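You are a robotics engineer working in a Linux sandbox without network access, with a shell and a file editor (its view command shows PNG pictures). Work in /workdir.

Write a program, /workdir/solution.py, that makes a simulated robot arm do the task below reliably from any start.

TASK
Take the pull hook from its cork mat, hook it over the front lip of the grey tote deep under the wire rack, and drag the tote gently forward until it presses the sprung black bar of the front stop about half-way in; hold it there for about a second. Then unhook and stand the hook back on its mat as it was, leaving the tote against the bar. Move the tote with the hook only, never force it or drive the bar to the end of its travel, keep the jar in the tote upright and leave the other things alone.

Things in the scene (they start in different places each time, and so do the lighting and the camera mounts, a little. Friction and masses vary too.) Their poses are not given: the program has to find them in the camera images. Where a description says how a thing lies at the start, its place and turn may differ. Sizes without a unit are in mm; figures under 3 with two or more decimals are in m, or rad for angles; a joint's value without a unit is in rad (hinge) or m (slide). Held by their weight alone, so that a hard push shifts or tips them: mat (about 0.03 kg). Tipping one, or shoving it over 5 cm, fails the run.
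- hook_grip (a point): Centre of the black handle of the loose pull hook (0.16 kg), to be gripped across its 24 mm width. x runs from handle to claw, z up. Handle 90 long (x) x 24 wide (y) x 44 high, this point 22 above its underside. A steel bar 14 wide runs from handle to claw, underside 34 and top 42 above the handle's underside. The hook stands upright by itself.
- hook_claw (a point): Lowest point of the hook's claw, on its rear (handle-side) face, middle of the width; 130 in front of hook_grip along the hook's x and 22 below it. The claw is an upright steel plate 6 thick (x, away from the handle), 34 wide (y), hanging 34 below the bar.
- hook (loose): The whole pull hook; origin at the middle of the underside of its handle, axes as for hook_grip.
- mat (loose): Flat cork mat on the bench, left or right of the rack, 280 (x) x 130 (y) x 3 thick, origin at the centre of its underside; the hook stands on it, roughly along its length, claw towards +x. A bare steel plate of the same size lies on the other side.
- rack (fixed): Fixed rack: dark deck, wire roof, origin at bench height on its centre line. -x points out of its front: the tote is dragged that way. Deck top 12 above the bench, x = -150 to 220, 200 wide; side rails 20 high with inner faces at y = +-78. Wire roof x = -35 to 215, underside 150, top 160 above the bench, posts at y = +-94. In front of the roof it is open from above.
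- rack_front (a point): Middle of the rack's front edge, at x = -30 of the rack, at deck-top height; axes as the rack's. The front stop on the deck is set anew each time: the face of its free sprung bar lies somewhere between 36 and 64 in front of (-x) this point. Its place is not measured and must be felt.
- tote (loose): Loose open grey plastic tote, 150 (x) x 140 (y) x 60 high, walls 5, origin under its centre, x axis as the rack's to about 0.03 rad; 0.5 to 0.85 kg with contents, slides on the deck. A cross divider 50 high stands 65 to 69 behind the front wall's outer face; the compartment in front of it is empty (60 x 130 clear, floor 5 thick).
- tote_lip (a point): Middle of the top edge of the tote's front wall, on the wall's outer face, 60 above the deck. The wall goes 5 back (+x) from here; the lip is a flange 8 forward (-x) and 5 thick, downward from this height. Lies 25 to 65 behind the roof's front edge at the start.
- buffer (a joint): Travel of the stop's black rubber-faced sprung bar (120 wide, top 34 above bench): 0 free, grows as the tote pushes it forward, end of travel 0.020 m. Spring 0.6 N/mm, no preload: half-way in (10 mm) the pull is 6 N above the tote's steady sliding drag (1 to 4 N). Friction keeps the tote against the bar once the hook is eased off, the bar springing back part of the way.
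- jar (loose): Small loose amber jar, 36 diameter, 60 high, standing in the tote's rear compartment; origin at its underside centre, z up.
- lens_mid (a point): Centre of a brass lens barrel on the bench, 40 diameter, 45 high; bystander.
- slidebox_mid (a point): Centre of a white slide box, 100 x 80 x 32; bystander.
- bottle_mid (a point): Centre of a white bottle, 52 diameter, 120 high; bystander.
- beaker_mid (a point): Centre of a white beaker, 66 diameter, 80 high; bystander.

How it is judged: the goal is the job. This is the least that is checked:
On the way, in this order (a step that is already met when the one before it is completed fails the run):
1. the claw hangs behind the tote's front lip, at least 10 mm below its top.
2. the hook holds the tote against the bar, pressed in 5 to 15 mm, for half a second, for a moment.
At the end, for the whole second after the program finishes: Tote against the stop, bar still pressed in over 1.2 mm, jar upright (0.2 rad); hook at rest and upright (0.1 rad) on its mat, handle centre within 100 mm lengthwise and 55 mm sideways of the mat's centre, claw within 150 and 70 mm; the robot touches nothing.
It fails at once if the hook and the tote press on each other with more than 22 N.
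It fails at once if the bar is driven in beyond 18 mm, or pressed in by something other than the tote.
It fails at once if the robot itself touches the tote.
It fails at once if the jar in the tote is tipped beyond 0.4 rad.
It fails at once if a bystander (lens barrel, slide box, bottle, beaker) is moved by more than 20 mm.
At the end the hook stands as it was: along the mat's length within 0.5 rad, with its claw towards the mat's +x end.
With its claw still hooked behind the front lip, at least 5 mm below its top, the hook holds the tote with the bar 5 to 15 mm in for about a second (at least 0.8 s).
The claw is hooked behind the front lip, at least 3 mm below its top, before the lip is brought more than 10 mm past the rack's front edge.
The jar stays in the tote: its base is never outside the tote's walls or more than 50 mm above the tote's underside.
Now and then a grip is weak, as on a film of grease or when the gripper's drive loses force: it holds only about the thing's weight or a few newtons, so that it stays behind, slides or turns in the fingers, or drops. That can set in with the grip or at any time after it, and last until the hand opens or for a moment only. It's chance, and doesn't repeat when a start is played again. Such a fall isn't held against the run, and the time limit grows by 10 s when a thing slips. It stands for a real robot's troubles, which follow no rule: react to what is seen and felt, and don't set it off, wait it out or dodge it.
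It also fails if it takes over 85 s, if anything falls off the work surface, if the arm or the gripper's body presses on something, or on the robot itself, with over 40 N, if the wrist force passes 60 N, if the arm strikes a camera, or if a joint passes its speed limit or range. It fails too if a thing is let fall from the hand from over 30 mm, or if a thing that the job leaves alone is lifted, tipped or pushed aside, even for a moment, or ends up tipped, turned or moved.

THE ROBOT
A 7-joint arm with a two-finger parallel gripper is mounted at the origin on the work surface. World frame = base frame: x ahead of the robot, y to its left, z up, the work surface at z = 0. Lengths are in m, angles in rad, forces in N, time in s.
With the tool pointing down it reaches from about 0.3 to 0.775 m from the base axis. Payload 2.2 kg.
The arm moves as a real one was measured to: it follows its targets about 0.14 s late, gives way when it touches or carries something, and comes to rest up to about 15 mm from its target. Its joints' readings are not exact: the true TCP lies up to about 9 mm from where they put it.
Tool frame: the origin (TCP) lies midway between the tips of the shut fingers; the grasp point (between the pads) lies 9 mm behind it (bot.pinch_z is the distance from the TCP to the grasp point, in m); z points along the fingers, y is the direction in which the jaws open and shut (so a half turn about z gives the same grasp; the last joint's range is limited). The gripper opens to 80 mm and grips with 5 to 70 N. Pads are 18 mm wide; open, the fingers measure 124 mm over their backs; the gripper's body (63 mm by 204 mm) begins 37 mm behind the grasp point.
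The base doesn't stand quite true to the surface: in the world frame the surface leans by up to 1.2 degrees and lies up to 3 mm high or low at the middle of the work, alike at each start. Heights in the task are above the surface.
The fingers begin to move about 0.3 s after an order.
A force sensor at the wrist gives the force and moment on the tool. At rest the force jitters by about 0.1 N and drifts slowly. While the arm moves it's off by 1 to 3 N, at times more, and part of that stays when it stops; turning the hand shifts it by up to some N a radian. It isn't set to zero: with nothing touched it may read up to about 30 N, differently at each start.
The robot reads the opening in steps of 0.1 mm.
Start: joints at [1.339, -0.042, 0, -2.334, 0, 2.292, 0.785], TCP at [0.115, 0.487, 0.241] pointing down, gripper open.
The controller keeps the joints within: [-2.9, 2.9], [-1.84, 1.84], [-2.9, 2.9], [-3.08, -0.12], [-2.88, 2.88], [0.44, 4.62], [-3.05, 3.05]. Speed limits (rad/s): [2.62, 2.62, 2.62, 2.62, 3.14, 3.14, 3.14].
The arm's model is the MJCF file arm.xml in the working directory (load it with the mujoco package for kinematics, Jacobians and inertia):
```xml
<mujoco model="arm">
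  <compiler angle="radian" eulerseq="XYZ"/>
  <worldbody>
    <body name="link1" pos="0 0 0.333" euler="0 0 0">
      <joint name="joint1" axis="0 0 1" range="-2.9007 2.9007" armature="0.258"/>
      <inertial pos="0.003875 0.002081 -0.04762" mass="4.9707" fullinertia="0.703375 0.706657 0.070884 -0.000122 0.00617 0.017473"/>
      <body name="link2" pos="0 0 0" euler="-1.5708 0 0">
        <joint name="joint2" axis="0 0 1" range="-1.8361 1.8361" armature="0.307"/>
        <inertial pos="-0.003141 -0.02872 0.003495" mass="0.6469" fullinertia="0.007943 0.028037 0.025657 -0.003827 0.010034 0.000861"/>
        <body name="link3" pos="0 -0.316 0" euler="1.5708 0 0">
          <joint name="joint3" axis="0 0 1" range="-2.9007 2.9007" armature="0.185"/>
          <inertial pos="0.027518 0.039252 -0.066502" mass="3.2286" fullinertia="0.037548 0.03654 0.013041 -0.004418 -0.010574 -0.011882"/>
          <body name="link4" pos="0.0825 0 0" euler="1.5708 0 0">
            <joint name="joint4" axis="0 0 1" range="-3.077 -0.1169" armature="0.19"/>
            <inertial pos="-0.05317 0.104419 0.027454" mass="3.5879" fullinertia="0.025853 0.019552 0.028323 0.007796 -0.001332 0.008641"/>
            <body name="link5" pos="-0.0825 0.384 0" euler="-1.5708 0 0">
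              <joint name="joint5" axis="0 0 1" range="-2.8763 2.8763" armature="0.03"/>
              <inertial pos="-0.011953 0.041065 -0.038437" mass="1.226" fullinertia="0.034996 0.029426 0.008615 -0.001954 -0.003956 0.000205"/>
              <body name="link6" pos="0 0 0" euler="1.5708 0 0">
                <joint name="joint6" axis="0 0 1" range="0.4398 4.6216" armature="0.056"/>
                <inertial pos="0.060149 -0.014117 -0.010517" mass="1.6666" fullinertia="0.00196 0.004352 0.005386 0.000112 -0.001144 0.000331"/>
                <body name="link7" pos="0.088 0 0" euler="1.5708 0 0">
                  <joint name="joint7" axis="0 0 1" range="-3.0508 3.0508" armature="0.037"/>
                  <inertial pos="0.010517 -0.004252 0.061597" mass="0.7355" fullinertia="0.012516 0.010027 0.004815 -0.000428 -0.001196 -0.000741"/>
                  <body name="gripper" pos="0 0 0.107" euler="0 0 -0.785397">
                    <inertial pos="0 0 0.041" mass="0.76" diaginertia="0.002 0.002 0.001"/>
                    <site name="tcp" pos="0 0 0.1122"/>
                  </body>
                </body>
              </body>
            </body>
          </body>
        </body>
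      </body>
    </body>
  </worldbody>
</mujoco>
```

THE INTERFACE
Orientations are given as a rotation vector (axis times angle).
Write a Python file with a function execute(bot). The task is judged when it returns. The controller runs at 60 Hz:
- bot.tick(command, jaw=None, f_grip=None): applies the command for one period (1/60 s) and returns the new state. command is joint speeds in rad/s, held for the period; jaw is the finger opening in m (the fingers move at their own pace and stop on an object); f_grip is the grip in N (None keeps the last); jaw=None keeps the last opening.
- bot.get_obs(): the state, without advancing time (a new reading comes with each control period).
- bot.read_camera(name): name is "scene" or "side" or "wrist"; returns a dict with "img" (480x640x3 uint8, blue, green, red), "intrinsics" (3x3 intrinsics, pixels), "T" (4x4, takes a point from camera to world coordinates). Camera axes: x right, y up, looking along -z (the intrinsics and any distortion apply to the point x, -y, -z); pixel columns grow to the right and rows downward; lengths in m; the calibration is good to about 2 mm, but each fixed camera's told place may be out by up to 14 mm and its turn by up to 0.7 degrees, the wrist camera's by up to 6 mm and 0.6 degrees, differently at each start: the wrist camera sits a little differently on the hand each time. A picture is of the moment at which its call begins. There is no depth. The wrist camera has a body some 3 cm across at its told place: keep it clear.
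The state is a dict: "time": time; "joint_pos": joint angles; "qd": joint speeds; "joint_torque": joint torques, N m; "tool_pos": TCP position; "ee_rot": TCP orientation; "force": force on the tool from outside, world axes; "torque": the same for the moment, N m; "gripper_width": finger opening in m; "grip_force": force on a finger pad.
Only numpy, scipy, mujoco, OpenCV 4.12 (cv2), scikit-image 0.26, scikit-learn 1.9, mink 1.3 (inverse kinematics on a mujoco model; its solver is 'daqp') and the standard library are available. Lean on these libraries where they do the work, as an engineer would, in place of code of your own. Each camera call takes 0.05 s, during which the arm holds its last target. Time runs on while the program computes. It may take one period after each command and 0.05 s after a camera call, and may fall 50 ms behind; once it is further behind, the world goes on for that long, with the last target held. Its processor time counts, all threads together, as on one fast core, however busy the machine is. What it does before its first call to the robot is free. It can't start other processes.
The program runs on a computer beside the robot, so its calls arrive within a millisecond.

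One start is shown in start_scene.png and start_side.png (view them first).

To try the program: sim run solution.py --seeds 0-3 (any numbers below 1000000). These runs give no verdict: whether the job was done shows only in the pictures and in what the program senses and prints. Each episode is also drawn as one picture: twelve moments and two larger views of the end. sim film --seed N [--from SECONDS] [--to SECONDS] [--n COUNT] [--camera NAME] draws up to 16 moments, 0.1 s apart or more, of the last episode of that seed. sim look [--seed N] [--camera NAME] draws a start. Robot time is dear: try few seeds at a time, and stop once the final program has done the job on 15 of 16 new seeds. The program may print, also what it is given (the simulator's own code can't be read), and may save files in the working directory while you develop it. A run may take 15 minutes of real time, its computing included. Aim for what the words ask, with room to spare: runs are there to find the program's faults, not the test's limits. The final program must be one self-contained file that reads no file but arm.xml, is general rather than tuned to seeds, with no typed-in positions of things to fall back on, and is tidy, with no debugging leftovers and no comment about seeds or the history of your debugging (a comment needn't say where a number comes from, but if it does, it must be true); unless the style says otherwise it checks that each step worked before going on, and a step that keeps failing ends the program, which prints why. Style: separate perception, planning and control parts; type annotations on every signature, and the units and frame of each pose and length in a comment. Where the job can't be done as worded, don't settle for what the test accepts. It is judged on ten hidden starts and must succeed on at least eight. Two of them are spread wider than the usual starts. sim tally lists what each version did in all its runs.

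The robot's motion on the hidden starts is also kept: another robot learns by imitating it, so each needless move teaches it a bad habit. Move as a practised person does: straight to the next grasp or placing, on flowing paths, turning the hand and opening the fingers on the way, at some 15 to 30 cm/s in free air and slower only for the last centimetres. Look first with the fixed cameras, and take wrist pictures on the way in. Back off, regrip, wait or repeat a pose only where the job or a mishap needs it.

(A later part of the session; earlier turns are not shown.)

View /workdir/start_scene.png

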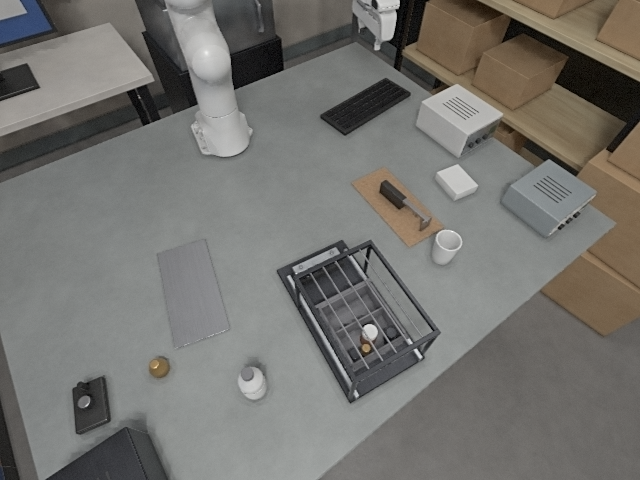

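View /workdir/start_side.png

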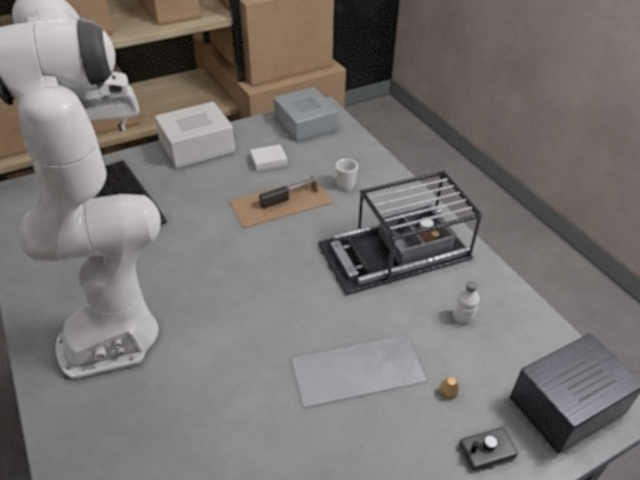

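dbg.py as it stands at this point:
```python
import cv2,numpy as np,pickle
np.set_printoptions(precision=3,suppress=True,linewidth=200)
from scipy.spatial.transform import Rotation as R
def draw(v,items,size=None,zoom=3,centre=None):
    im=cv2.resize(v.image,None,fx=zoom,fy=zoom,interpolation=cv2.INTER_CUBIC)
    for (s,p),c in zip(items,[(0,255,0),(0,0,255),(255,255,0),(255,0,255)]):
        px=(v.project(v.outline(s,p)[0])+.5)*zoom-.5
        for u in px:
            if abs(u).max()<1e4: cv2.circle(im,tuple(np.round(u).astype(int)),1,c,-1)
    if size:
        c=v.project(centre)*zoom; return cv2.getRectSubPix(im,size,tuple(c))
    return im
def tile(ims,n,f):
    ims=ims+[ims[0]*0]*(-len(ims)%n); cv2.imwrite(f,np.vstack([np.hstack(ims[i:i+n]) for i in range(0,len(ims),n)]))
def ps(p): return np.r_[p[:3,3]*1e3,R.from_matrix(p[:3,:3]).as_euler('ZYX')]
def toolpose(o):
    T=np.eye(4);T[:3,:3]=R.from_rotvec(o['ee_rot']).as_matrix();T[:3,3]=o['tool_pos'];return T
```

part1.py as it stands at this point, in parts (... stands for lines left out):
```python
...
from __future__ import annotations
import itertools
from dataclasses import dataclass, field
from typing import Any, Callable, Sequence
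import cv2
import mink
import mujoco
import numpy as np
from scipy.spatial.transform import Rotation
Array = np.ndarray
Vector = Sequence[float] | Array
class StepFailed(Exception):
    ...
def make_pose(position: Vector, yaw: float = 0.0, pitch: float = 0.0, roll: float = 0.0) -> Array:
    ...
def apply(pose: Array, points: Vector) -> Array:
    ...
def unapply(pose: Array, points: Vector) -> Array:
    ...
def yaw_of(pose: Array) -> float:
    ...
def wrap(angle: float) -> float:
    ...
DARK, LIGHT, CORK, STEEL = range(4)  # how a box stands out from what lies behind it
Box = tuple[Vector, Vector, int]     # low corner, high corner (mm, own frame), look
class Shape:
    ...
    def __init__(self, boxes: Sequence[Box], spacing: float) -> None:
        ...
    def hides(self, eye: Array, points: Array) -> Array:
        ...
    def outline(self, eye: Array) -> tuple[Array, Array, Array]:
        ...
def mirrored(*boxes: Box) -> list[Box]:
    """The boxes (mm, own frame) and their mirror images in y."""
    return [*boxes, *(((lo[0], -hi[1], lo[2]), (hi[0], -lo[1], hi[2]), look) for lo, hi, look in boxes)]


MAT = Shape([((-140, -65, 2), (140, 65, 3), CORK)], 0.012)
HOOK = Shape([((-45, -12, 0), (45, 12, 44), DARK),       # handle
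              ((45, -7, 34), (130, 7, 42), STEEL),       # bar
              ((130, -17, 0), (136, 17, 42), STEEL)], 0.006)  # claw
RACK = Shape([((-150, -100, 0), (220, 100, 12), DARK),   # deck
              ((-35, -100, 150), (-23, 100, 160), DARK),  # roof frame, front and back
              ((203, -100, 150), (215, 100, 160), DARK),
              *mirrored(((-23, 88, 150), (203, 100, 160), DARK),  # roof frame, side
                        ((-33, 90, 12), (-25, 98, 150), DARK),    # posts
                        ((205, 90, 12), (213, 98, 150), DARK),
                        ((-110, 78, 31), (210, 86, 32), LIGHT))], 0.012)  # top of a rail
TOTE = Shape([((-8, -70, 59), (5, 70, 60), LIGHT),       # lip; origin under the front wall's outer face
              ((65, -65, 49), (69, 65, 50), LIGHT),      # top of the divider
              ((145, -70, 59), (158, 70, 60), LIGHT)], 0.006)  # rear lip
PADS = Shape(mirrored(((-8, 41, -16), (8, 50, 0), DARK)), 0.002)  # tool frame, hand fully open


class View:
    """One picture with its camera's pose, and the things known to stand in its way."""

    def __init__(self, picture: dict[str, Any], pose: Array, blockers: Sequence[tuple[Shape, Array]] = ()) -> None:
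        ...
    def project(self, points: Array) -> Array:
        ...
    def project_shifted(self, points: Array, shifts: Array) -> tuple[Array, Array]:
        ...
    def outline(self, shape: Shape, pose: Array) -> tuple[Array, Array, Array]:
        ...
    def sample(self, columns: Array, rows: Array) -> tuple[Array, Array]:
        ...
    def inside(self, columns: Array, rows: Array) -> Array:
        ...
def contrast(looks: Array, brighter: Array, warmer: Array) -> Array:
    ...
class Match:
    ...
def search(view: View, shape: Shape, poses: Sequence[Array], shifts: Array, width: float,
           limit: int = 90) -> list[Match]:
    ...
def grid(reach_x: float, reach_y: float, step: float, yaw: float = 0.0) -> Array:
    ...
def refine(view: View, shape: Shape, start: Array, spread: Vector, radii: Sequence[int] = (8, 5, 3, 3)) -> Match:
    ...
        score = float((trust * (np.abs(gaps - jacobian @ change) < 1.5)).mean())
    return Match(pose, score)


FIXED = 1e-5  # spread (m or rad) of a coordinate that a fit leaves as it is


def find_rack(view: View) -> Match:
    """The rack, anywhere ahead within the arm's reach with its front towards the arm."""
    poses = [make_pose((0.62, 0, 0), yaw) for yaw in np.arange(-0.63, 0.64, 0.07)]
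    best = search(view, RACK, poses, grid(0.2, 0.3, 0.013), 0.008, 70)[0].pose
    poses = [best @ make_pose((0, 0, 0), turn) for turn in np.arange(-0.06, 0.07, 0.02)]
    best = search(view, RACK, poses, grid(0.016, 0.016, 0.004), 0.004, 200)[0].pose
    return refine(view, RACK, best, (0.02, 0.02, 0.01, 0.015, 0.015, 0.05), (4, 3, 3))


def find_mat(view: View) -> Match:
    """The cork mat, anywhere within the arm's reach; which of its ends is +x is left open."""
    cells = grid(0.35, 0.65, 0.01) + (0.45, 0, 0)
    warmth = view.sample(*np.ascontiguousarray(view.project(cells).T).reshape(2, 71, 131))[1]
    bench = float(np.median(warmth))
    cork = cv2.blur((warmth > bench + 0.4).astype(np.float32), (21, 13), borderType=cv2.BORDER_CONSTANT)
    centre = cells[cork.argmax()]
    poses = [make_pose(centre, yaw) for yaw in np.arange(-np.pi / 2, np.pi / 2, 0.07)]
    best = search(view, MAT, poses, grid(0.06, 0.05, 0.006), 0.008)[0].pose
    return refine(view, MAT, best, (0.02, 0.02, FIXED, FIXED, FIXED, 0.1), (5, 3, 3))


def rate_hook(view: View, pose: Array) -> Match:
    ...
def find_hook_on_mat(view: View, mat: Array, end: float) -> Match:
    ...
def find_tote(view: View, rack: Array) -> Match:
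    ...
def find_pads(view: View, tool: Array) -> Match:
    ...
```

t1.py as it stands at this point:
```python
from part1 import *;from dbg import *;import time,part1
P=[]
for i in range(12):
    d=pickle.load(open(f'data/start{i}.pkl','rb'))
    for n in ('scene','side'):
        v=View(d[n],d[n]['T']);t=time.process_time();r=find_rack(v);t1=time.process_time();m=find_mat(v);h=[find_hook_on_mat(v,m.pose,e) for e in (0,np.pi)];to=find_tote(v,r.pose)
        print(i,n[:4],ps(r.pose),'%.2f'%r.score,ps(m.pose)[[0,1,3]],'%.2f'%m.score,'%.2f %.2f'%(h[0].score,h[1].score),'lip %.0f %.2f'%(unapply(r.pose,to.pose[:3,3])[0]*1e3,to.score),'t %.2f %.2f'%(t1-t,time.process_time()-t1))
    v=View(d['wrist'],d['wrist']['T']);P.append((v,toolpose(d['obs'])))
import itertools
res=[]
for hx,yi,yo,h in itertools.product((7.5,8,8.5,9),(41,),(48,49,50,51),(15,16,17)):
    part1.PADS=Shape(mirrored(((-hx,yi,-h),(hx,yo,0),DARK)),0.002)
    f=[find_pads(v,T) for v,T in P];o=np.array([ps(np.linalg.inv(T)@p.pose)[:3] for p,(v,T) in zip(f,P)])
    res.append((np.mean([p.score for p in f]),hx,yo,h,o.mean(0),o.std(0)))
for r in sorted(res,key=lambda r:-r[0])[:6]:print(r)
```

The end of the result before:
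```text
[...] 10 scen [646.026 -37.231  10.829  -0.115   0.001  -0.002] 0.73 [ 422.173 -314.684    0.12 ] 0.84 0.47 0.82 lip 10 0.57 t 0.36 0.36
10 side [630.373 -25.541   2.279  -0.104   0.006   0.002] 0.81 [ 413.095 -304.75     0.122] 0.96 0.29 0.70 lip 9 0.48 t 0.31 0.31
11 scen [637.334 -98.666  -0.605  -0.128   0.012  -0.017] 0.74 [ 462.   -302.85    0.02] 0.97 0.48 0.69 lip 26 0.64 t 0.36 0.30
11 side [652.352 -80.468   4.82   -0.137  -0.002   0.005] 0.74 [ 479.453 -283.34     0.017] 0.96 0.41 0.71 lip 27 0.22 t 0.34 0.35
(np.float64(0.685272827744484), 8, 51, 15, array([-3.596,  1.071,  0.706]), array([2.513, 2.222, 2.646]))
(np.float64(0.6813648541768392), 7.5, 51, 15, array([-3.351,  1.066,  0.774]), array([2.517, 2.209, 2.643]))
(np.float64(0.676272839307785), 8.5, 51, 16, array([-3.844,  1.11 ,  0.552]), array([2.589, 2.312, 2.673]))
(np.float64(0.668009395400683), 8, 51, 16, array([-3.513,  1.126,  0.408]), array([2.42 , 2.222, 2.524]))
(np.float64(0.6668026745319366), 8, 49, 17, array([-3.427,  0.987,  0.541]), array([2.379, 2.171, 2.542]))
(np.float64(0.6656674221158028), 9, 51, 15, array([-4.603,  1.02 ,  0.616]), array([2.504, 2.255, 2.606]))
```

```bash
cd /workdir; python - <<'E'
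s=open('part1.py').read()
def rep(a,b):
    global s
    assert a in s,a
    s=s.replace(a,b)
rep("((-8, 41, -16), (8, 50, 0), DARK)), 0.002)  # tool frame, hand fully open","((-8, 40, -17.5), (8, 49.5, -2.5), DARK)), 0.002)  # tool frame, hand fully open\nFINGER = Shape(mirrored(((-12, 0, -20), (12, 17, 2), DARK), ((-14, 0, -70), (14, 30, -17), LIGHT))[:2], 1.0)")
rep('''Shape(mirrored(((-12, 0, -20), (12, 17, 2), DARK), ((-14, 0, -70), (14, 30, -17), LIGHT))[:2], 1.0)''','''Shape([((-11, -1, -20), (11, 17, 1), DARK),     # tool frame moved out to the pad's face, with a margin
                ((-14, 4, -70), (14, 30, -17), LIGHT)], 1.0)''')
a=s.index('def find_rack');b=s.index('def find_mat')
s=s[:a]+'''def settle_rack(view: View, guess: Array) -> Match:
    """The rack in a fixed camera's picture, from a guess within about 35 mm."""
    poses = [guess @ make_pose((0, 0, 0), turn) for turn in (-0.05, -0.025, 0, 0.025, 0.05)]
    best = search(view, RACK, poses, grid(0.035, 0.035, 0.005), 0.004, 200)[0].pose
    return refine(view, RACK, best, (0.02, 0.02, 0.01, 0.015, 0.015, 0.05), (4, 3, 3))


def find_rack(views: Sequence[View]) -> list[Match]:
    """The rack as each fixed camera sees it, anywhere ahead within reach with its front to the arm."""
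    poses = [make_pose((0.62, 0, 0), yaw) for yaw in np.arange(-0.63, 0.64, 0.07)]
    guesses = [match.pose for view in views
               for match in search(view, RACK, poses, grid(0.2, 0.3, 0.013), 0.008, 80)[:2]]
    fits = [[settle_rack(view, guess) for view in views] for guess in guesses]
    return max(fits, key=lambda matches: sum(match.score for match in matches))


'''+s[b:]
open('part1.py','w').write(s)
E
cat > part2.py <<'E'


def mean_pose(poses: Sequence[Array], height: float) -> Array:
    """Level pose at a height (m, world) with the mean place and heading of the given ones."""
    mean = np.mean(poses, axis=0)
    return make_pose((mean[0, 3], mean[1, 3], height), yaw_of(mean))


@dataclass
class Scene:
    """Where things are believed to be."""
    rack: Array  # rack -> world
    mat: Array   # mat -> world, +x being the end that the claw faces at the start
    hook: Array  # hook -> world, where it last stood
    lip: float   # m, rack x of the outer face of the tote's front wall


def survey(scene_view: View, side_view: View) -> Scene:
    """First estimate of everything from the fixed cameras, good to about 20 mm."""
    views = (scene_view, side_view)
    racks = find_rack(views)
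    if min(rack.score for rack in racks) < 0.4:
        raise StepFailed("the rack was not found")
    tote = find_tote(scene_view, racks[0].pose)
    if tote.score < 0.15:
        raise StepFailed("the tote was not found")
    mats = [find_mat(view) for view in views]
    if np.linalg.norm(mats[0].pose[:2, 3] - mats[1].pose[:2, 3]) > 0.06:
        mats = [max(mats, key=lambda match: match.score)] * 2
    if max(mat.score for mat in mats) < 0.4:
        raise StepFailed("the cork mat was not found")
    ends = {end: [find_hook_on_mat(view, mat.pose, end) for view, mat in zip(views, mats)] for end in (0, np.pi)}
    end = max(ends, key=lambda key: sum(hook.score for hook in ends[key]))
    hooks = sorted(ends[end], key=lambda match: -match.score)
    if hooks[0].score < 0.35:
        raise StepFailed("the hook was not found on its mat")
    if np.linalg.norm(hooks[0].pose[:2, 3] - hooks[1].pose[:2, 3]) > 0.05:
        hooks = hooks[:1]
    return Scene(rack=mean_pose([rack.pose for rack in racks], 0.0),
                 mat=mean_pose([mat.pose for mat in mats], 0.0) @ make_pose((0, 0, 0), end),
                 hook=mean_pose([hook.pose for hook in hooks], 0.003),
                 lip=float(unapply(racks[0].pose, tote.pose[:3, 3])[0]))


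def track(view: View, shape: Shape, guess: Array, reach: float, spread: Vector) -> Match:
    """A shape in a wrist picture, from a guess that may be off by reach (m) on the bench."""
    step = max(reach / 6, 0.002)
    poses = [guess @ make_pose((0, 0, rise), turn)
             for rise, turn in ((0, 0), (0, -2 * reach), (0, 2 * reach), (-0.3 * reach, 0), (0.3 * reach, 0))]
    found = search(view, shape, poses, grid(reach, reach, step), 0.8 * step, 70)
    return refine(view, shape, found[0].pose, spread) if found else Match(guess, 0.0)


# ======================================================================================
# Planning
# ======================================================================================
# The hand frame has its origin at the grasp point, z up along the fingers and x pointing away from
# the wrist camera. The hook is gripped with its x along the hand's, so that the camera trails and
# stays clear of the rack's roof. A "place" is the hand's (x, y, z, heading, pitch, roll) in the
# world frame (m, rad); the heading is not wrapped, as it also says how far the last joint is wound.

GRASP = np.array([0.0, 0.0, 0.029])      # m, hook frame: where the pads close on the handle
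CLAW = np.array([0.130, 0.0, 0.0])       # m, hook frame: lowest point of the claw's rear face
ROOF_FRONT = -0.035                      # m, rack x
STOP_RANGE = (-0.094, -0.066)            # m, rack x between which the free bar's face lies
PASS_HEIGHT = 0.089                      # m, rack z of the hook when the claw passes over the lip
PULL_HEIGHT = 0.052                      # m, rack z of the hook when the claw hangs behind the lip
SPRING = 600.0                           # N/m, of the stop's bar
PRESS = 0.010                            # m, how far the bar is to be pressed in
WRIST_NEUTRAL = -0.75 * np.pi            # rad, last joint when the hand's x points away from the base


def place_of(hand: Array, near: float) -> Array:
    """The place for a hand pose, with the heading wound to within pi of near (rad)."""
    heading, pitch, roll = Rotation.from_matrix(hand[:3, :3]).as_euler("ZYX")
    return np.array([*hand[:3, 3], near + wrap(heading - near), pitch, roll])


def wrist_angle(place: Array) -> float:
    """The last joint's angle (rad) that a place calls for with the elbow straight up."""
    return float(np.arctan2(place[1], place[0]) - place[3] + WRIST_NEUTRAL)


def reachable_place(hand: Array) -> Array:
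    """The place for a hand pose, wound so that the last joint can go on from there to the rack."""
    return place_of(hand, np.arctan2(hand[1, 3], hand[0, 3]) + WRIST_NEUTRAL + 0.85)


def smooth_step(share: float) -> float:
    """Minimum-jerk progress, 0..1, at a share of a move's time."""
    share = min(max(share, 0.0), 1.0)
    return share ** 3 * (10 - 15 * share + 6 * share ** 2)


@dataclass
class Stroke:
    """One smooth change of place. Strokes that overlap in time add up to a flowing path."""
    change: Array    # m and rad, world
    start: float     # s
    duration: float  # s
    bow: Array = field(default_factory=lambda: np.zeros(6))  # m, world: sideways swing at half-way

    def offset(self, time: float) -> Array:
        """The change of place (m and rad, world) made by a time (s)."""
        done = smooth_step((time - self.start) / self.duration)
        return self.change * done + self.bow * 4 * done * (1 - done)


def travel_time(change: Array) -> float:
    """Time (s) for a change of place (m and rad) through free air."""
    return float(max(0.45 + np.linalg.norm(change[:3]) / 0.28, 0.3 + abs(change[3]) / 1.3))


def plan_bow(start: Array, goal: Array, rack: Array) -> Array:
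    """The least swing (m, world) that keeps hand and hook off the rack's cage and the arm's base."""
    corners = np.array([(0.136, 0.02, 0), (0.136, -0.02, 0), (0.032, 0.102, 0), (0.032, -0.102, 0),
                        (-0.032, 0.102, 0), (-0.032, -0.102, 0), (-0.095, 0, 0)])  # m, hand frame
    shares = np.linspace(0.05, 0.95, 19)[:, None]
    line = start + shares * (goal - start)
    around = np.array([apply(make_pose(place[:3], place[3]), corners) for place in line])
    best, least = np.zeros(6), np.inf
    for size in np.arange(-0.12, 0.161, 0.01):
        swing = 4 * shares * (1 - shares) * size * rack[:3, 0]
        local = unapply(rack, around + swing[:, None])
        gap = np.maximum(ROOF_FRONT - local[..., 0], np.abs(local[..., 1]) - 0.1).min()
        radius = np.linalg.norm((line[:, :3] + swing)[:, :2], axis=1).min()
        cost = abs(size) + 30 * max(0.025 - gap, 0) + 4 * max(0.36 - radius, 0)
        if cost < least:
            best, least = np.array([*(size * rack[:3, 0]), 0, 0, 0]), cost
    return best


def home_on_mat(mat: Array, hook: Array) -> Array:
    """The hook's pose on the mat (hook -> mat): as it stood, but well inside the mat's edges."""
    stood = np.linalg.inv(mat) @ hook
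    middle = np.clip(apply(stood, CLAW / 2)[:2], (-0.02, -0.025), (0.05, 0.025))
    return make_pose((*middle, 0.003), np.clip(yaw_of(stood), -0.3, 0.3)) @ make_pose(-CLAW / 2)


def fit_contact(travel: Array, pull: Array) -> tuple[float, float]:
    """Fit steady drag, then the spring, to pull (N) over travel (m): bar depth (m) and drag (N)."""
    depths = np.arange(0, 0.02, 0.00025)
    spring = SPRING * (travel - travel[-1] + depths[:, None]).clip(0)
    best = int((pull - spring).var(1).argmin())
    return float(depths[best]), float((pull - spring[best]).mean())


# ======================================================================================
# Control
# ======================================================================================

PERIOD = 1 / 60                                                        # s
SPEED_CAP = 0.85 * np.array([2.62, 2.62, 2.62, 2.62, 3.14, 3.14, 3.14])  # rad/s
GRIP_FORCE = 65.0                                                      # N
OPEN = 0.08                                                            # m, finger opening


class Kinematics:
    """Differential inverse kinematics; swings the elbow when the last joint nears its limit."""

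    def __init__(self, hand_to_tool: Array) -> None:
        model = mujoco.MjModel.from_xml_path("arm.xml")
        self.hand_to_tool = hand_to_tool  # tool -> hand
        self.state = mink.Configuration(model)
        self.tool = mink.FrameTask("tcp", "site", position_cost=1.0, orientation_cost=0.3)
        self.posture = mink.PostureTask(model, cost=[0, 0, 0.002, 0, 0.002, 0, 0.004])
        self.limits = [mink.ConfigurationLimit(model, gain=0.2, min_distance_from_limits=0.07)]

    def follow(self, place: Array) -> Array:
        """Joint angles (rad) for a place close to the one before."""
        self.tool.set_target(mink.SE3.from_matrix(make_pose(place[:3], *place[3:]) @ self.hand_to_tool))
        wrist = wrist_angle(place)
        excess = max(abs(wrist) - 2.5, 0.0)
        wrist -= np.sign(wrist) * (excess - 0.4 * np.tanh(excess / 0.4))
        self.posture.set_target(np.array([0, 0, 0, 0, 0, 0, wrist]))
        for _ in range(2):
            speeds = mink.solve_ik(self.state, [self.tool, self.posture], PERIOD, "daqp", 1e-4, limits=self.limits)
            self.state.integrate_inplace(speeds, PERIOD)
        return self.state.q.copy()


class Arm:
    """Follows a sum of strokes, making up for the joints' lag, friction and give."""

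    LAG = np.array([0.13, 0.16, 0.13, 0.16, 0.11, 0.12, 0.12])               # s
    INERTIA = np.array([0.008, 0.018, 0.010, 0.016, 0.003, 0.004, 0.003])    # s^2
    FRICTION = np.array([0.010, 0.016, 0.010, 0.016, 0.025, 0.012, 0.025])   # rad
    DAMPING = np.array([0.06, 0.12, 0.06, 0.10, 0.02, 0.03, 0.02])           # s
    GAIN, RESET = 2.5, 5.0                                                   # 1, 1/s

    def __init__(self, bot: Any) -> None:
        self.bot = bot
        self.hand_to_tool = make_pose((0, 0, -bot.pinch_z), 0, np.pi)  # tool -> hand
        self.kinematics = Kinematics(self.hand_to_tool)
        self.obs: dict[str, Any] = bot.get_obs()
        self.target = np.array(self.obs["joint_pos"])  # rad, where the commands sent so far add up to
        self.kinematics.state.update(self.target)
        self.wanted, self.wanted_speed, self.bias = self.target.copy(), np.zeros(7), np.zeros(7)
        self.base = reachable_place(self.hand)         # place to which the strokes are added
        self.strokes: list[Stroke] = []
        self.velocity = np.zeros(3)                    # m/s, world: steady drift on top of the strokes
        self.clock = 0.0                               # s, time along the strokes
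        self.held = 0                                  # periods for which the last target has been held
        self.jaw = OPEN                                # m
        self.force = np.array(self.obs["force"])       # N, world, lightly smoothed, not zeroed

    @property
    def tool(self) -> Array:
        """Measured tool -> world."""
        pose = make_pose(self.obs["tool_pos"])
        pose[:3, :3] = Rotation.from_rotvec(self.obs["ee_rot"]).as_matrix()
        return pose

    @property
    def hand(self) -> Array:
        """Measured hand -> world."""
        return self.tool @ np.linalg.inv(self.hand_to_tool)

    @property
    def goal(self) -> Array:
        """The place at which all strokes end."""
        return self.base + sum(stroke.change for stroke in self.strokes)

    @property
    def remaining(self) -> float:
        """Time (s) until all strokes have ended."""
        return max((stroke.start + stroke.duration - self.clock for stroke in self.strokes), default=0.0)

    def place_at(self, time: float) -> Array:
        """The place wanted at a time (s) on the clock."""
        return self.base + sum(stroke.offset(time) for stroke in self.strokes)

    def move(self, goal: Array, duration: float, overlap: float | None = None, bow: Array | None = None) -> None:
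        """Add a stroke to a place; it starts now, or overlap (s) before the others end."""
        wait = 0.0 if overlap is None else max(self.remaining - overlap, 0.0)
        self.strokes.append(Stroke(goal - self.goal, self.clock + wait, duration, np.zeros(6) if bow is None else bow))

    def shift(self, offset: Vector, duration: float, overlap: float | None = None) -> None:
        """Add a stroke by an offset (m, world)."""
        self.move(self.goal + (*offset, 0, 0, 0), duration, overlap)

    def halt(self) -> None:
        """Drop what is planned and brake to a stop."""
        here = self.place_at(self.clock)
        speed = (here - self.place_at(self.clock - PERIOD)) / PERIOD + (*self.velocity, 0, 0, 0)
        duration = 0.2 + 1.2 * float(np.linalg.norm(speed[:3]) + 0.15 * abs(speed[3]))
        change = speed * duration / 1.875  # the second half of this stroke begins at the present speed
        self.base, self.velocity = here - change / 2, np.zeros(3)
        self.strokes = [Stroke(change, self.clock - duration / 2, duration)]

    def step(self, lead: float = 0.0) -> None:
        """One control period; lead (s) sends the target further ahead, for a hold that follows."""
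        span = PERIOD * (1 + self.held)
        self.clock += span
        self.held = 0
        self.base[:3] += self.velocity * span
        self.base += sum(s.change for s in self.strokes if s.start + s.duration < self.clock - PERIOD)
        self.strokes = [s for s in self.strokes if s.start + s.duration >= self.clock - PERIOD]

        wanted = self.kinematics.follow(self.place_at(self.clock))
        speed = (wanted - self.wanted) / span
        acceleration = ((speed - self.wanted_speed) / span).clip(-6, 6)
        self.wanted, self.wanted_speed = wanted, speed
        error = wanted - speed * PERIOD - self.obs["joint_pos"]
        self.bias = (self.bias + self.RESET * PERIOD * error.clip(-0.01, 0.01)).clip(-0.12, 0.12)
        target = (wanted + (self.LAG + lead) * speed + self.INERTIA * acceleration
                  + self.FRICTION * np.tanh(speed / 0.015) + self.bias
                  + self.GAIN * error.clip(-0.04, 0.04) + self.DAMPING * (speed - self.obs["qd"]))
        target = target.clip(*(self.kinematics.state.model.jnt_range + (0.02, -0.02)).T)
        command = ((target - self.target) / PERIOD).clip(-SPEED_CAP, SPEED_CAP)
        self.target += command * PERIOD
        self.obs = self.bot.tick(command, jaw=self.jaw, f_grip=GRIP_FORCE)
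        self.force += 0.35 * (self.obs["force"] - self.force)

    def picture(self, camera: str) -> dict[str, Any]:
        """Take a picture without breaking the motion; the state in obs is that of its moment."""
        self.step(lead=1.5 * PERIOD)
        self.held = 3
        return self.bot.read_camera(camera)
E
cat > part3.py <<'E'


class Job:
    def __init__(self, bot):
        self.arm = Arm(bot)
        arm=self.arm
        pics=[arm.picture(n) for n in ("scene","side","wrist")]
        self.scene = survey(*(View(p,p["T"]) for p in pics[:2]))
        pads=find_pads(View(pics[2],pics[2]["T"]),arm.tool)
        self.mount=np.linalg.inv(pads.pose)@arm.tool
        self.mount=make_pose(-unapply(arm.tool,pads.pose[:3,3]))
        self.grip=make_pose(-GRASP)
    def look(self, holding=False):
        arm=self.arm
        p=arm.picture("wrist"); tool=arm.tool; w=arm.obs["gripper_width"]
        bl=[(FINGER,tool@make_pose((0,0,0),t)@make_pose((0,w/2,0))) for t in (0,np.pi)]
        if holding: bl.append((HOOK,arm.hand@self.grip))
        return View(p,tool@self.mount@np.linalg.inv(tool)@p["T"],bl)
    def run(self,left=0.0,snap=False):
        n=0
        while self.arm.remaining>left:
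            self.arm.step(); n+=1
            if snap and n%25==0: self.look()
    def wait(self,t):
        for _ in range(int(t*60)): self.arm.step()
    def at_rack(self,x,z):
        return reachable_place(self.scene.rack@make_pose((x-CLAW[0],0,z))@np.linalg.inv(self.grip))
    def do(self):
        from dbg import ps
        arm,sc=self.arm,self.scene
        def grasp(): 
            p=reachable_place(sc.hook@make_pose(GRASP)); return p
        g=grasp(); above=g+(0,0,.11,0,0,0)
        arm.move(above,travel_time(above-arm.goal),bow=plan_bow(arm.goal,above,sc.rack))
        arm.move(g,1.5,overlap=0.5)
        for left,reach in ((1.5,.03),(1.15,.012),(.85,.006)):
            self.run(left); v=self.look()
            m=track(v,MAT,sc.mat,reach,(.02,.02,.01,.012,.012,.05))
            on=np.linalg.inv(sc.mat)@sc.hook
            h=track(v,HOOK,m.pose@on,reach,(.02,.02,.0005,.002,.002,.05))
            print(ps(m.pose),m.score,ps(h.pose),h.score)
            sc.mat,sc.hook=m.pose,h.pose
            arm.move(grasp(),max(.5,left-.4))
        self.run(.25); arm.jaw=0.0; self.run(); self.wait(.7)
        rel=np.linalg.inv(arm.hand)@sc.hook; print('rel',ps(rel),arm.obs['gripper_width'])
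        self.grip=make_pose((rel[0,3],0,rel[2,3]),0,place_of(rel,0)[4])
        home=reachable_place(sc.mat@home_on_mat(sc.mat,sc.hook)@np.linalg.inv(self.grip))
        self.look()
        g=self.at_rack(-.07,PASS_HEIGHT)
        arm.shift((0,0,g[2]-arm.goal[2]),.9)
        arm.move(g,travel_time(g-arm.goal),overlap=.6,bow=plan_bow(arm.goal,g,sc.rack))
        self.run(.6,True)
        for left,reach in ((.6,.03),(.3,.01),(0,.006)):
            self.run(left); v=self.look(True)
            r=track(v,RACK,sc.rack,reach,(.02,.02,.01,.012,.012,.05)); print(ps(r.pose),r.score); sc.rack=r.pose
        arm.move(self.at_rack(-.07,PASS_HEIGHT),.5)
        x=max(min(sc.lip+.022,.048),sc.lip+.015)
        arm.move(self.at_rack(x,PASS_HEIGHT),1.2)
        self.run(.6); v=self.look(True); r=track(v,RACK,sc.rack,.006,(.02,.02,.01,.012,.012,.05)); print(ps(r.pose),r.score)
        arm.move(self.at_rack(x,PULL_HEIGHT),.9,overlap=.2)
        self.run(0,True)
        ax=sc.rack[:3,0]; S=[];F=[];n=0
        while True:
            wall=unapply(sc.rack,apply(arm.hand@self.grip,CLAW))[0]-.005
            S.append(-wall);F.append(arm.obs['force']@ax);n+=1
            depth=0
            if wall<-.058:
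                s=np.array(S);k=s>s[-1]-.035
                depth,drag=fit_contact(s[k],np.array(F)[k])
            want=.04 if wall>-.045 else .02
            arm.velocity+=.2*(-ax*want-arm.velocity)
            if depth>.007 or wall<-.11: break
            if n%30==0: self.look()
            else: arm.step()
        print('wall',wall,depth,drag)
        arm.halt(); arm.move(self.at_rack(wall+depth-PRESS+.005,PULL_HEIGHT),.4); self.run(); self.wait(.5); self.look(); arm.picture('scene'); arm.picture('side'); self.wait(.5)
        arm.shift(ax*.015,1.0); arm.shift((0,0,.04),.7,overlap=.2)
        g=home.copy(); g[2]=arm.goal[2]
        arm.move(g,travel_time(g-arm.goal),overlap=.3,bow=plan_bow(arm.goal,g,sc.rack))
        arm.move(home,1.2,overlap=.6); self.run(0,True)
        arm.jaw=.06; self.wait(.6); arm.shift((0,0,.09),.8); self.run(); self.look()

def execute(bot):
    Job(bot).do()
E
cat > rec.py <<'E'

_execute=execute
def execute(bot):
    import pickle,hashlib,sys,time
    sys.path.insert(0,'/workdir')
    log=[];pics=[];box={}
    class B:
        pinch_z=bot.pinch_z
        def get_obs(s): box['o']=bot.get_obs(); return box['o']
        def tick(s,c,jaw=None,f_grip=None):
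            o=bot.tick(c,jaw=jaw,f_grip=f_grip); box['o']=o
            a=sys._getframe(1).f_locals['self']
            f=sys._getframe(1);names=[]
            while f and len(names)<9: names.append(f.f_code.co_name); f=f.f_back
            log.append(dict(o,place=a.place_at(a.clock),wanted=a.wanted,target=a.target.copy(),jaw=jaw,fn=names)); return o
        def read_camera(s,n):
            p=bot.read_camera(n); pics.append(dict(p,name=n,obs=box['o'])); return p
    try: _execute(B())
    finally:
        h=hashlib.md5(pics[0]['T'].tobytes()).hexdigest()[:6]; print('REC',h)
        box['o']=bot.get_obs()
        for n in ('scene','side'): B().read_camera(n)
        pickle.dump((log,pics),open(f'/workdir/data/r_{h}.pkl','wb'))
E
cat > run.sh <<'E'
#!/bin/bash
cd /workdir; cat part1.py part2.py part3.py > solution.py; cat solution.py rec.py > dev.py
sim run dev.py --seeds $1 | tee last.txt
awk '/^seed [0-9]+:/{s=$2+0} /REC/{system("mv data/r_"$2".pkl data/run"s".pkl")}' last.txt
E
chmod +x run.sh; cat part1.py part2.py part3.py > solution.py
cat > t2.py <<'E'
from solution import *;from dbg import *;import time
O=[];k=Kinematics(make_pose((0,0,-.0088),0,np.pi))
def path(a,b,rack):
    T=travel_time(b-a);st=Stroke(b-a,0,T,plan_bow(a,b,rack));Q=np.array([k.follow(a+st.offset(t)) for t in np.arange(0,T+.5,PERIOD)])
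    print('  T %.1f bow %.2f'%(T,st.bow[0]),'q',Q[-1].round(2),'v',(abs(np.diff(Q,axis=0)).max(0)*60).round(1),'end',(abs(Q[-1]-Q[-30]).max()).round(3),abs(k.tool.compute_error(k.state)).max().round(4))
def trial(d,hook,rack):
    k.state.update(d['obs']['joint_pos']);a=reachable_place(toolpose(d['obs'])@np.linalg.inv(k.hand_to_tool))
    b=reachable_place(hook@make_pose((0,0,.1)));c=reachable_place(rack@make_pose((-.2,0,.12)));print('nom',wrist_angle(b),wrist_angle(c))
    path(a,b,rack);path(b,c,rack);path(c,b,rack)
for i in range(12):
    d=pickle.load(open(f'data/start{i}.pkl','rb'));t=time.process_time()
    s=survey(*(View(d[n],d[n]['T']) for n in ('scene','side')));print(i,ps(s.rack)[[0,1,3]],ps(s.hook)[[0,1,3]],s.lip,time.process_time()-t)
    T=toolpose(d['obs']);O.append(unapply(T,find_pads(View(d['wrist'],d['wrist']['T']),T).pose[:3,3]))
    trial(d,s.hook,s.rack)
print(np.mean(O,0)*1e3)
trial(d,make_pose((.33,-.35,0),.65),make_pose((.56,-.12,0),.3))
trial(d,make_pose((.5,-.4,0),.65),make_pose((.7,-.15,0),.35))
trial(d,make_pose((.28,-.25,0),.6),make_pose((.55,0,0),.3))
trial(d,make_pose((.45,.3,0),3.0),make_pose((.55,0,0),-.3))
E
OMP_NUM_THREADS=1 python t2.py
```

```text
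0 [ 596.814 -147.571   -0.152] [ 450.131 -359.708    3.081] 0.012000000000000052 1.5093549170000002
nom 0.17202054005999612 -2.4894945487896547
  T 3.7 bow 0.06 q [-0.67  0.43 -0.   -2.12  0.    2.55  0.17] v [1.3 0.7 0.2 0.7 0.2 0.3 0.7] end 0.005 0.0
  T 2.6 bow -0.02 q [-0.3   0.04  0.01 -2.68 -0.    2.71 -2.49] v [0.3 0.3 0.1 0.5 0.1 0.2 1.9] end 0.022 0.0
  T 2.6 bow -0.02 q [-0.67  0.43 -0.   -2.12  0.    2.55  0.17] v [0.2 0.3 0.1 0.5 0.1 0.2 1.8] end 0.012 0.0
1 [581.099 -34.162   0.132] [396.107 217.344  -0.157] 0.01200000000000006 1.7969679290000005
nom -1.6970514057477377 -2.6452561790450195
  T 1.9 bow -0.00 q [ 0.51  0.16 -0.01 -2.56  0.    2.73 -1.7 ] v [0.8 0.4 0.2 0.5 0.1 0.5 2.5] end 0.027 0.0
  T 1.4 bow -0.03 q [-0.13 -0.03 -0.02 -2.77 -0.    2.74 -2.64] v [0.7 0.5 0.3 0.6 0.1 0.1 1.3] end 0.051 0.0
  T 1.4 bow -0.03 q [ 0.49  0.16  0.01 -2.56 -0.    2.73 -1.69] v [0.7 0.5 0.3 0.6 0.2 0.1 1.4] end 0.035 0.0
2 [635.541  87.811  -0.124] [394.094 450.966  -0.176] 0.003999999999999996 1.621666223
nom -1.327920128594744 -1.9808122273863422
  T 1.6 bow -0.00 q [ 0.85  0.48  0.   -2.04 -0.    2.51 -1.33] v [0.7 0.7 0.2 0.5 0.1 0.3 2.5] end 0.007 0.0
  T 1.7 bow -0.00 q [ 0.26  0.12 -0.01 -2.56  0.    2.68 -1.98] v [0.6 0.5 0.1 0.7 0.  0.2 0.8] end 0.023 0.0
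  T 1.7 bow -0.00 q [ 0.85  0.48  0.   -2.04 -0.    2.51 -1.33] v [0.7 0.5 0.1 0.7 0.1 0.2 0.8] end 0.005 0.0
3 [640.734 -63.987   0.021] [ 462.75  -315.851   -2.888] 0.02200000000000002 1.4885365320000004
nom -0.06669578086387862 -2.5309828229158575
  T 3.6 bow 0.07 q [-0.6   0.39 -0.   -2.18  0.    2.58 -0.07] v [1.2 0.6 0.2 0.6 0.2 0.3 0.7] end 0.006 0.0
  T 2.5 bow -0.00 q [-0.16  0.1   0.01 -2.58 -0.    2.69 -2.53] v [0.3 0.2 0.1 0.3 0.1 0.1 1.8] end 0.025 0.0
  T 2.5 bow -0.00 q [-0.6   0.39 -0.   -2.18  0.    2.58 -0.07] v [0.3 0.2 0.1 0.3 0.1 0.1 1.8] end 0.013 0.0
4 [665.763   1.124  -0.127] [465.862 286.495   0.091] 0.02500000000000005 1.5984785269999993
nom -1.8958118390521297 -2.1719561342025977
  T 2.0 bow -0.00 q [ 0.55  0.36 -0.   -2.23  0.    2.6  -1.9 ] v [0.8 0.5 0.2 0.4 0.1 0.4 2.6] end 0.0 0.0
  T 1.4 bow -0.00 q [ 0.07  0.15 -0.01 -2.51  0.    2.66 -2.17] v [0.6 0.3 0.1 0.5 0.  0.1 0.4] end 0.027 0.0
  T 1.4 bow -0.00 q [ 0.55  0.36  0.   -2.23 -0.    2.6  -1.89] v [0.6 0.3 0.1 0.5 0.1 0.1 0.4] end 0.014 0.0
5 [605.31   93.988  -0.065] [ 350.872 -277.472    0.302] -0.01100000000000005 1.7876928040000006
nom -3.326889272040038 -2.032994369352854
  T 3.4 bow 0.12 q [-1.64  0.27  0.9  -2.55 -0.48  2.68 -2.98] v [6.6 0.5 5.9 0.5 1.3 0.3 2.4] end 0.0 0.0001
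  T 1.8 bow -0.00 q [ 0.22  0.04  0.03 -2.67 -0.    2.71 -2.03] v [1.9 0.5 1.  0.4 1.1 0.2 1.3] end 0.072 0.0
  T 1.8 bow -0.00 q [-1.64  0.27  0.9  -2.55 -0.48  2.68 -2.98] v [8.7 0.6 7.7 0.4 1.4 0.2 1.4] end 0.0 0.0001
6 [665.371 -40.48   -0.038] [ 412.14  -302.884   -2.963] 0.017000000000000046 1.742512133
nom -0.027041956963767877 -2.3881059407339076
  T 3.5 bow 0.09 q [-0.63  0.29 -0.   -2.36  0.    2.65 -0.03] v [1.2 0.6 0.2 0.5 0.2 0.3 0.6] end 0.01 0.0
  T 2.5 bow -0.00 q [-0.08  0.15  0.01 -2.51 -0.    2.66 -2.39] v [0.4 0.1 0.1 0.2 0.1 0.  1.7] end 0.026 0.0
  T 2.5 bow -0.00 q [-0.63  0.29 -0.   -2.36  0.    2.65 -0.03] v [0.4 0.1 0.1 0.2 0.1 0.  1.7] end 0.018 0.0
7 [636.03   41.535  -0.09 ] [ 441.457 -268.696   -0.218] 0.025000000000000105 1.806949146000001
nom -2.6851008885721206 -2.131149522712747
  T 3.4 bow 0.07 q [-0.56  0.3   0.01 -2.34 -0.01  2.64 -2.68] v [1.2 0.6 0.3 0.5 0.3 0.3 2.1] end 0.007 0.0
  T 1.6 bow -0.02 q [ 0.12  0.09  0.02 -2.6  -0.    2.69 -2.13] v [0.7 0.4 0.2 0.6 0.  0.2 0.7] end 0.037 0.0
  T 1.6 bow -0.02 q [-0.55  0.3   0.01 -2.34 -0.    2.64 -2.68] v [0.8 0.4 0.2 0.6 0.1 0.2 0.8] end 0.019 0.0
8 [635.729  53.943   0.083] [414.232 319.914   0.099] -0.002999999999999941 1.7248574259999998
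nom -1.7974523696596088 -2.3541459341387676
  T 1.8 bow -0.00 q [ 0.66  0.31 -0.   -2.32  0.    2.63 -1.8 ] v [0.8 0.5 0.2 0.3 0.1 0.4 2.8] end 0.002 0.0
  T 1.5 bow -0.00 q [ 0.1   0.09 -0.01 -2.61  0.    2.69 -2.36] v [0.6 0.3 0.1 0.5 0.  0.1 0.7] end 0.032 0.0
  T 1.5 bow -0.00 q [ 0.65  0.31  0.   -2.32 -0.    2.63 -1.8 ] v [0.7 0.3 0.2 0.5 0.1 0.1 0.8] end 0.014 0.0
9 [627.525  44.75    0.086] [411.668 269.142   0.404] -0.004999999999999882 1.708108106000001
nom -2.181355930393457 -2.3782077608038112
  T 2.0 bow -0.00 q [ 0.58  0.25 -0.   -2.43  0.    2.67 -2.18] v [0.8 0.4 0.2 0.3 0.1 0.4 2.9] end 0.007 0.0
  T 1.3 bow -0.00 q [ 0.08  0.07 -0.02 -2.64  0.    2.7  -2.38] v [0.6 0.3 0.2 0.4 0.  0.1 0.3] end 0.038 0.0
  T 1.3 bow -0.00 q [ 0.57  0.25  0.01 -2.43 -0.    2.67 -2.18] v [0.6 0.3 0.2 0.4 0.1 0.1 0.4] end 0.024 0.0
10 [638.181 -31.393  -0.11 ] [ 454.88  -303.154   -3.125] 0.010000000000000002 1.7221259459999985
nom 0.18093177321347031 -2.2673630835576755
  T 3.6 bow 0.08 q [-0.59  0.36 -0.   -2.23  0.    2.6   0.18] v [1.2 0.6 0.2 0.5 0.2 0.3 0.6] end 0.007 0.0
  T 2.6 bow -0.01 q [-0.03  0.09  0.01 -2.6  -0.    2.69 -2.27] v [0.4 0.2 0.1 0.3 0.1 0.1 1.7] end 0.026 0.0
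  T 2.6 bow -0.01 q [-0.59  0.36 -0.   -2.23  0.    2.6   0.18] v [0.4 0.2 0.1 0.4 0.1 0.1 1.7] end 0.014 0.0
11 [644.788 -89.68   -0.133] [ 495.567 -278.685   -2.758] 0.02700000000000003 1.906423408000002
nom -0.11068030786897287 -2.3632528679361937
  T 3.5 bow 0.03 q [-0.51  0.41 -0.   -2.15  0.    2.56 -0.11] v [1.2 0.7 0.2 0.7 0.2 0.3 0.8] end 0.005 0.0
  T 2.3 bow -0.02 q [-0.15  0.11  0.01 -2.57 -0.    2.68 -2.36] v [0.3 0.3 0.1 0.4 0.1 0.1 1.8] end 0.026 0.0
  T 2.3 bow -0.02 q [-0.51  0.41 -0.   -2.15  0.    2.56 -0.11] v [0.3 0.3 0.1 0.4 0.1 0.1 1.8] end 0.014 0.0
[-1.391  0.533  0.43 ]
nom -3.820995941793798 -3.108146910662713
  T 3.6 bow 0.09 q [ 0.91 -1.14 -1.75 -2.35 -1.36  1.99 -2.98] v [11.6  1.3 12.8  0.7  2.3  1.   2.7] end 0.0 0.0001
  T 1.1 bow -0.00 q [ 1.24 -0.17 -1.76 -2.68 -0.38  2.69 -2.84] v [0.7 1.9 0.1 0.5 2.1 1.4 0.9] end 0.012 0.0001
  T 1.1 bow -0.00 q [ 0.91 -1.14 -1.75 -2.35 -1.36  1.99 -2.98] v [0.8 1.9 0.6 0.6 1.6 1.6 0.4] end 0.0 0.0001
nom -3.6809354324158976 -3.1095960599959245
  T 3.9 bow 0.07 q [-1.74  1.52  1.49 -1.76 -1.54  1.66 -2.98] v [3.5 1.4 2.9 0.8 1.7 1.2 2.4] end 0.0 0.0053
  T 1.1 bow -0.00 q [-0.71  0.36  0.3  -2.2  -0.19  2.54 -2.98] v [1.6 2.5 1.7 0.8 2.1 2.1 0.2] end 0.009 0.0
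  T 1.1 bow -0.00 q [-1.74  1.52  1.49 -1.76 -1.54  1.66 -2.98] v [1.7 2.3 1.6 0.8 2.  2.  0. ] end 0.0 0.0053
nom -3.685049216644976 -2.8193960223812455
  T 3.2 bow 0.12 q [ 0.78 -0.5  -1.72 -2.72 -1.01  2.55 -2.98] v [4.4 0.7 5.8 0.5 2.1 0.5 2.6] end 0.0 0.0001
  T 1.2 bow 0.01 q [-0.09 -0.09 -0.08 -2.84 -0.02  2.76 -2.81] v [1.9 0.9 3.2 0.3 1.8 0.6 0.6] end 0.147 0.0
  T 1.2 bow 0.01 q [ 0.78 -0.5  -1.72 -2.72 -1.01  2.55 -2.98] v [5.4 0.9 6.6 0.3 2.  0.6 0.8] end 0.0 0.0001
nom 1.5149934205348088 -1.8929929580034444
  T 1.9 bow -0.00 q [ 0.59  0.36 -0.   -2.26  0.    2.61  1.51] v [0.6 0.5 0.2 0.3 0.1 0.4 0.6] end 0.02 0.0
  T 2.6 bow -0.00 q [ 0.17 -0.09 -0.01 -2.84 -0.    2.76 -1.89] v [0.3 0.3 0.2 0.4 0.1 0.1 2.5] end 0.015 0.0
  T 2.6 bow -0.00 q [ 0.59  0.36 -0.   -2.26  0.    2.61  1.51] v [0.5 0.3 0.2 0.4 0.1 0.1 2.4] end 0.01 0.0
```

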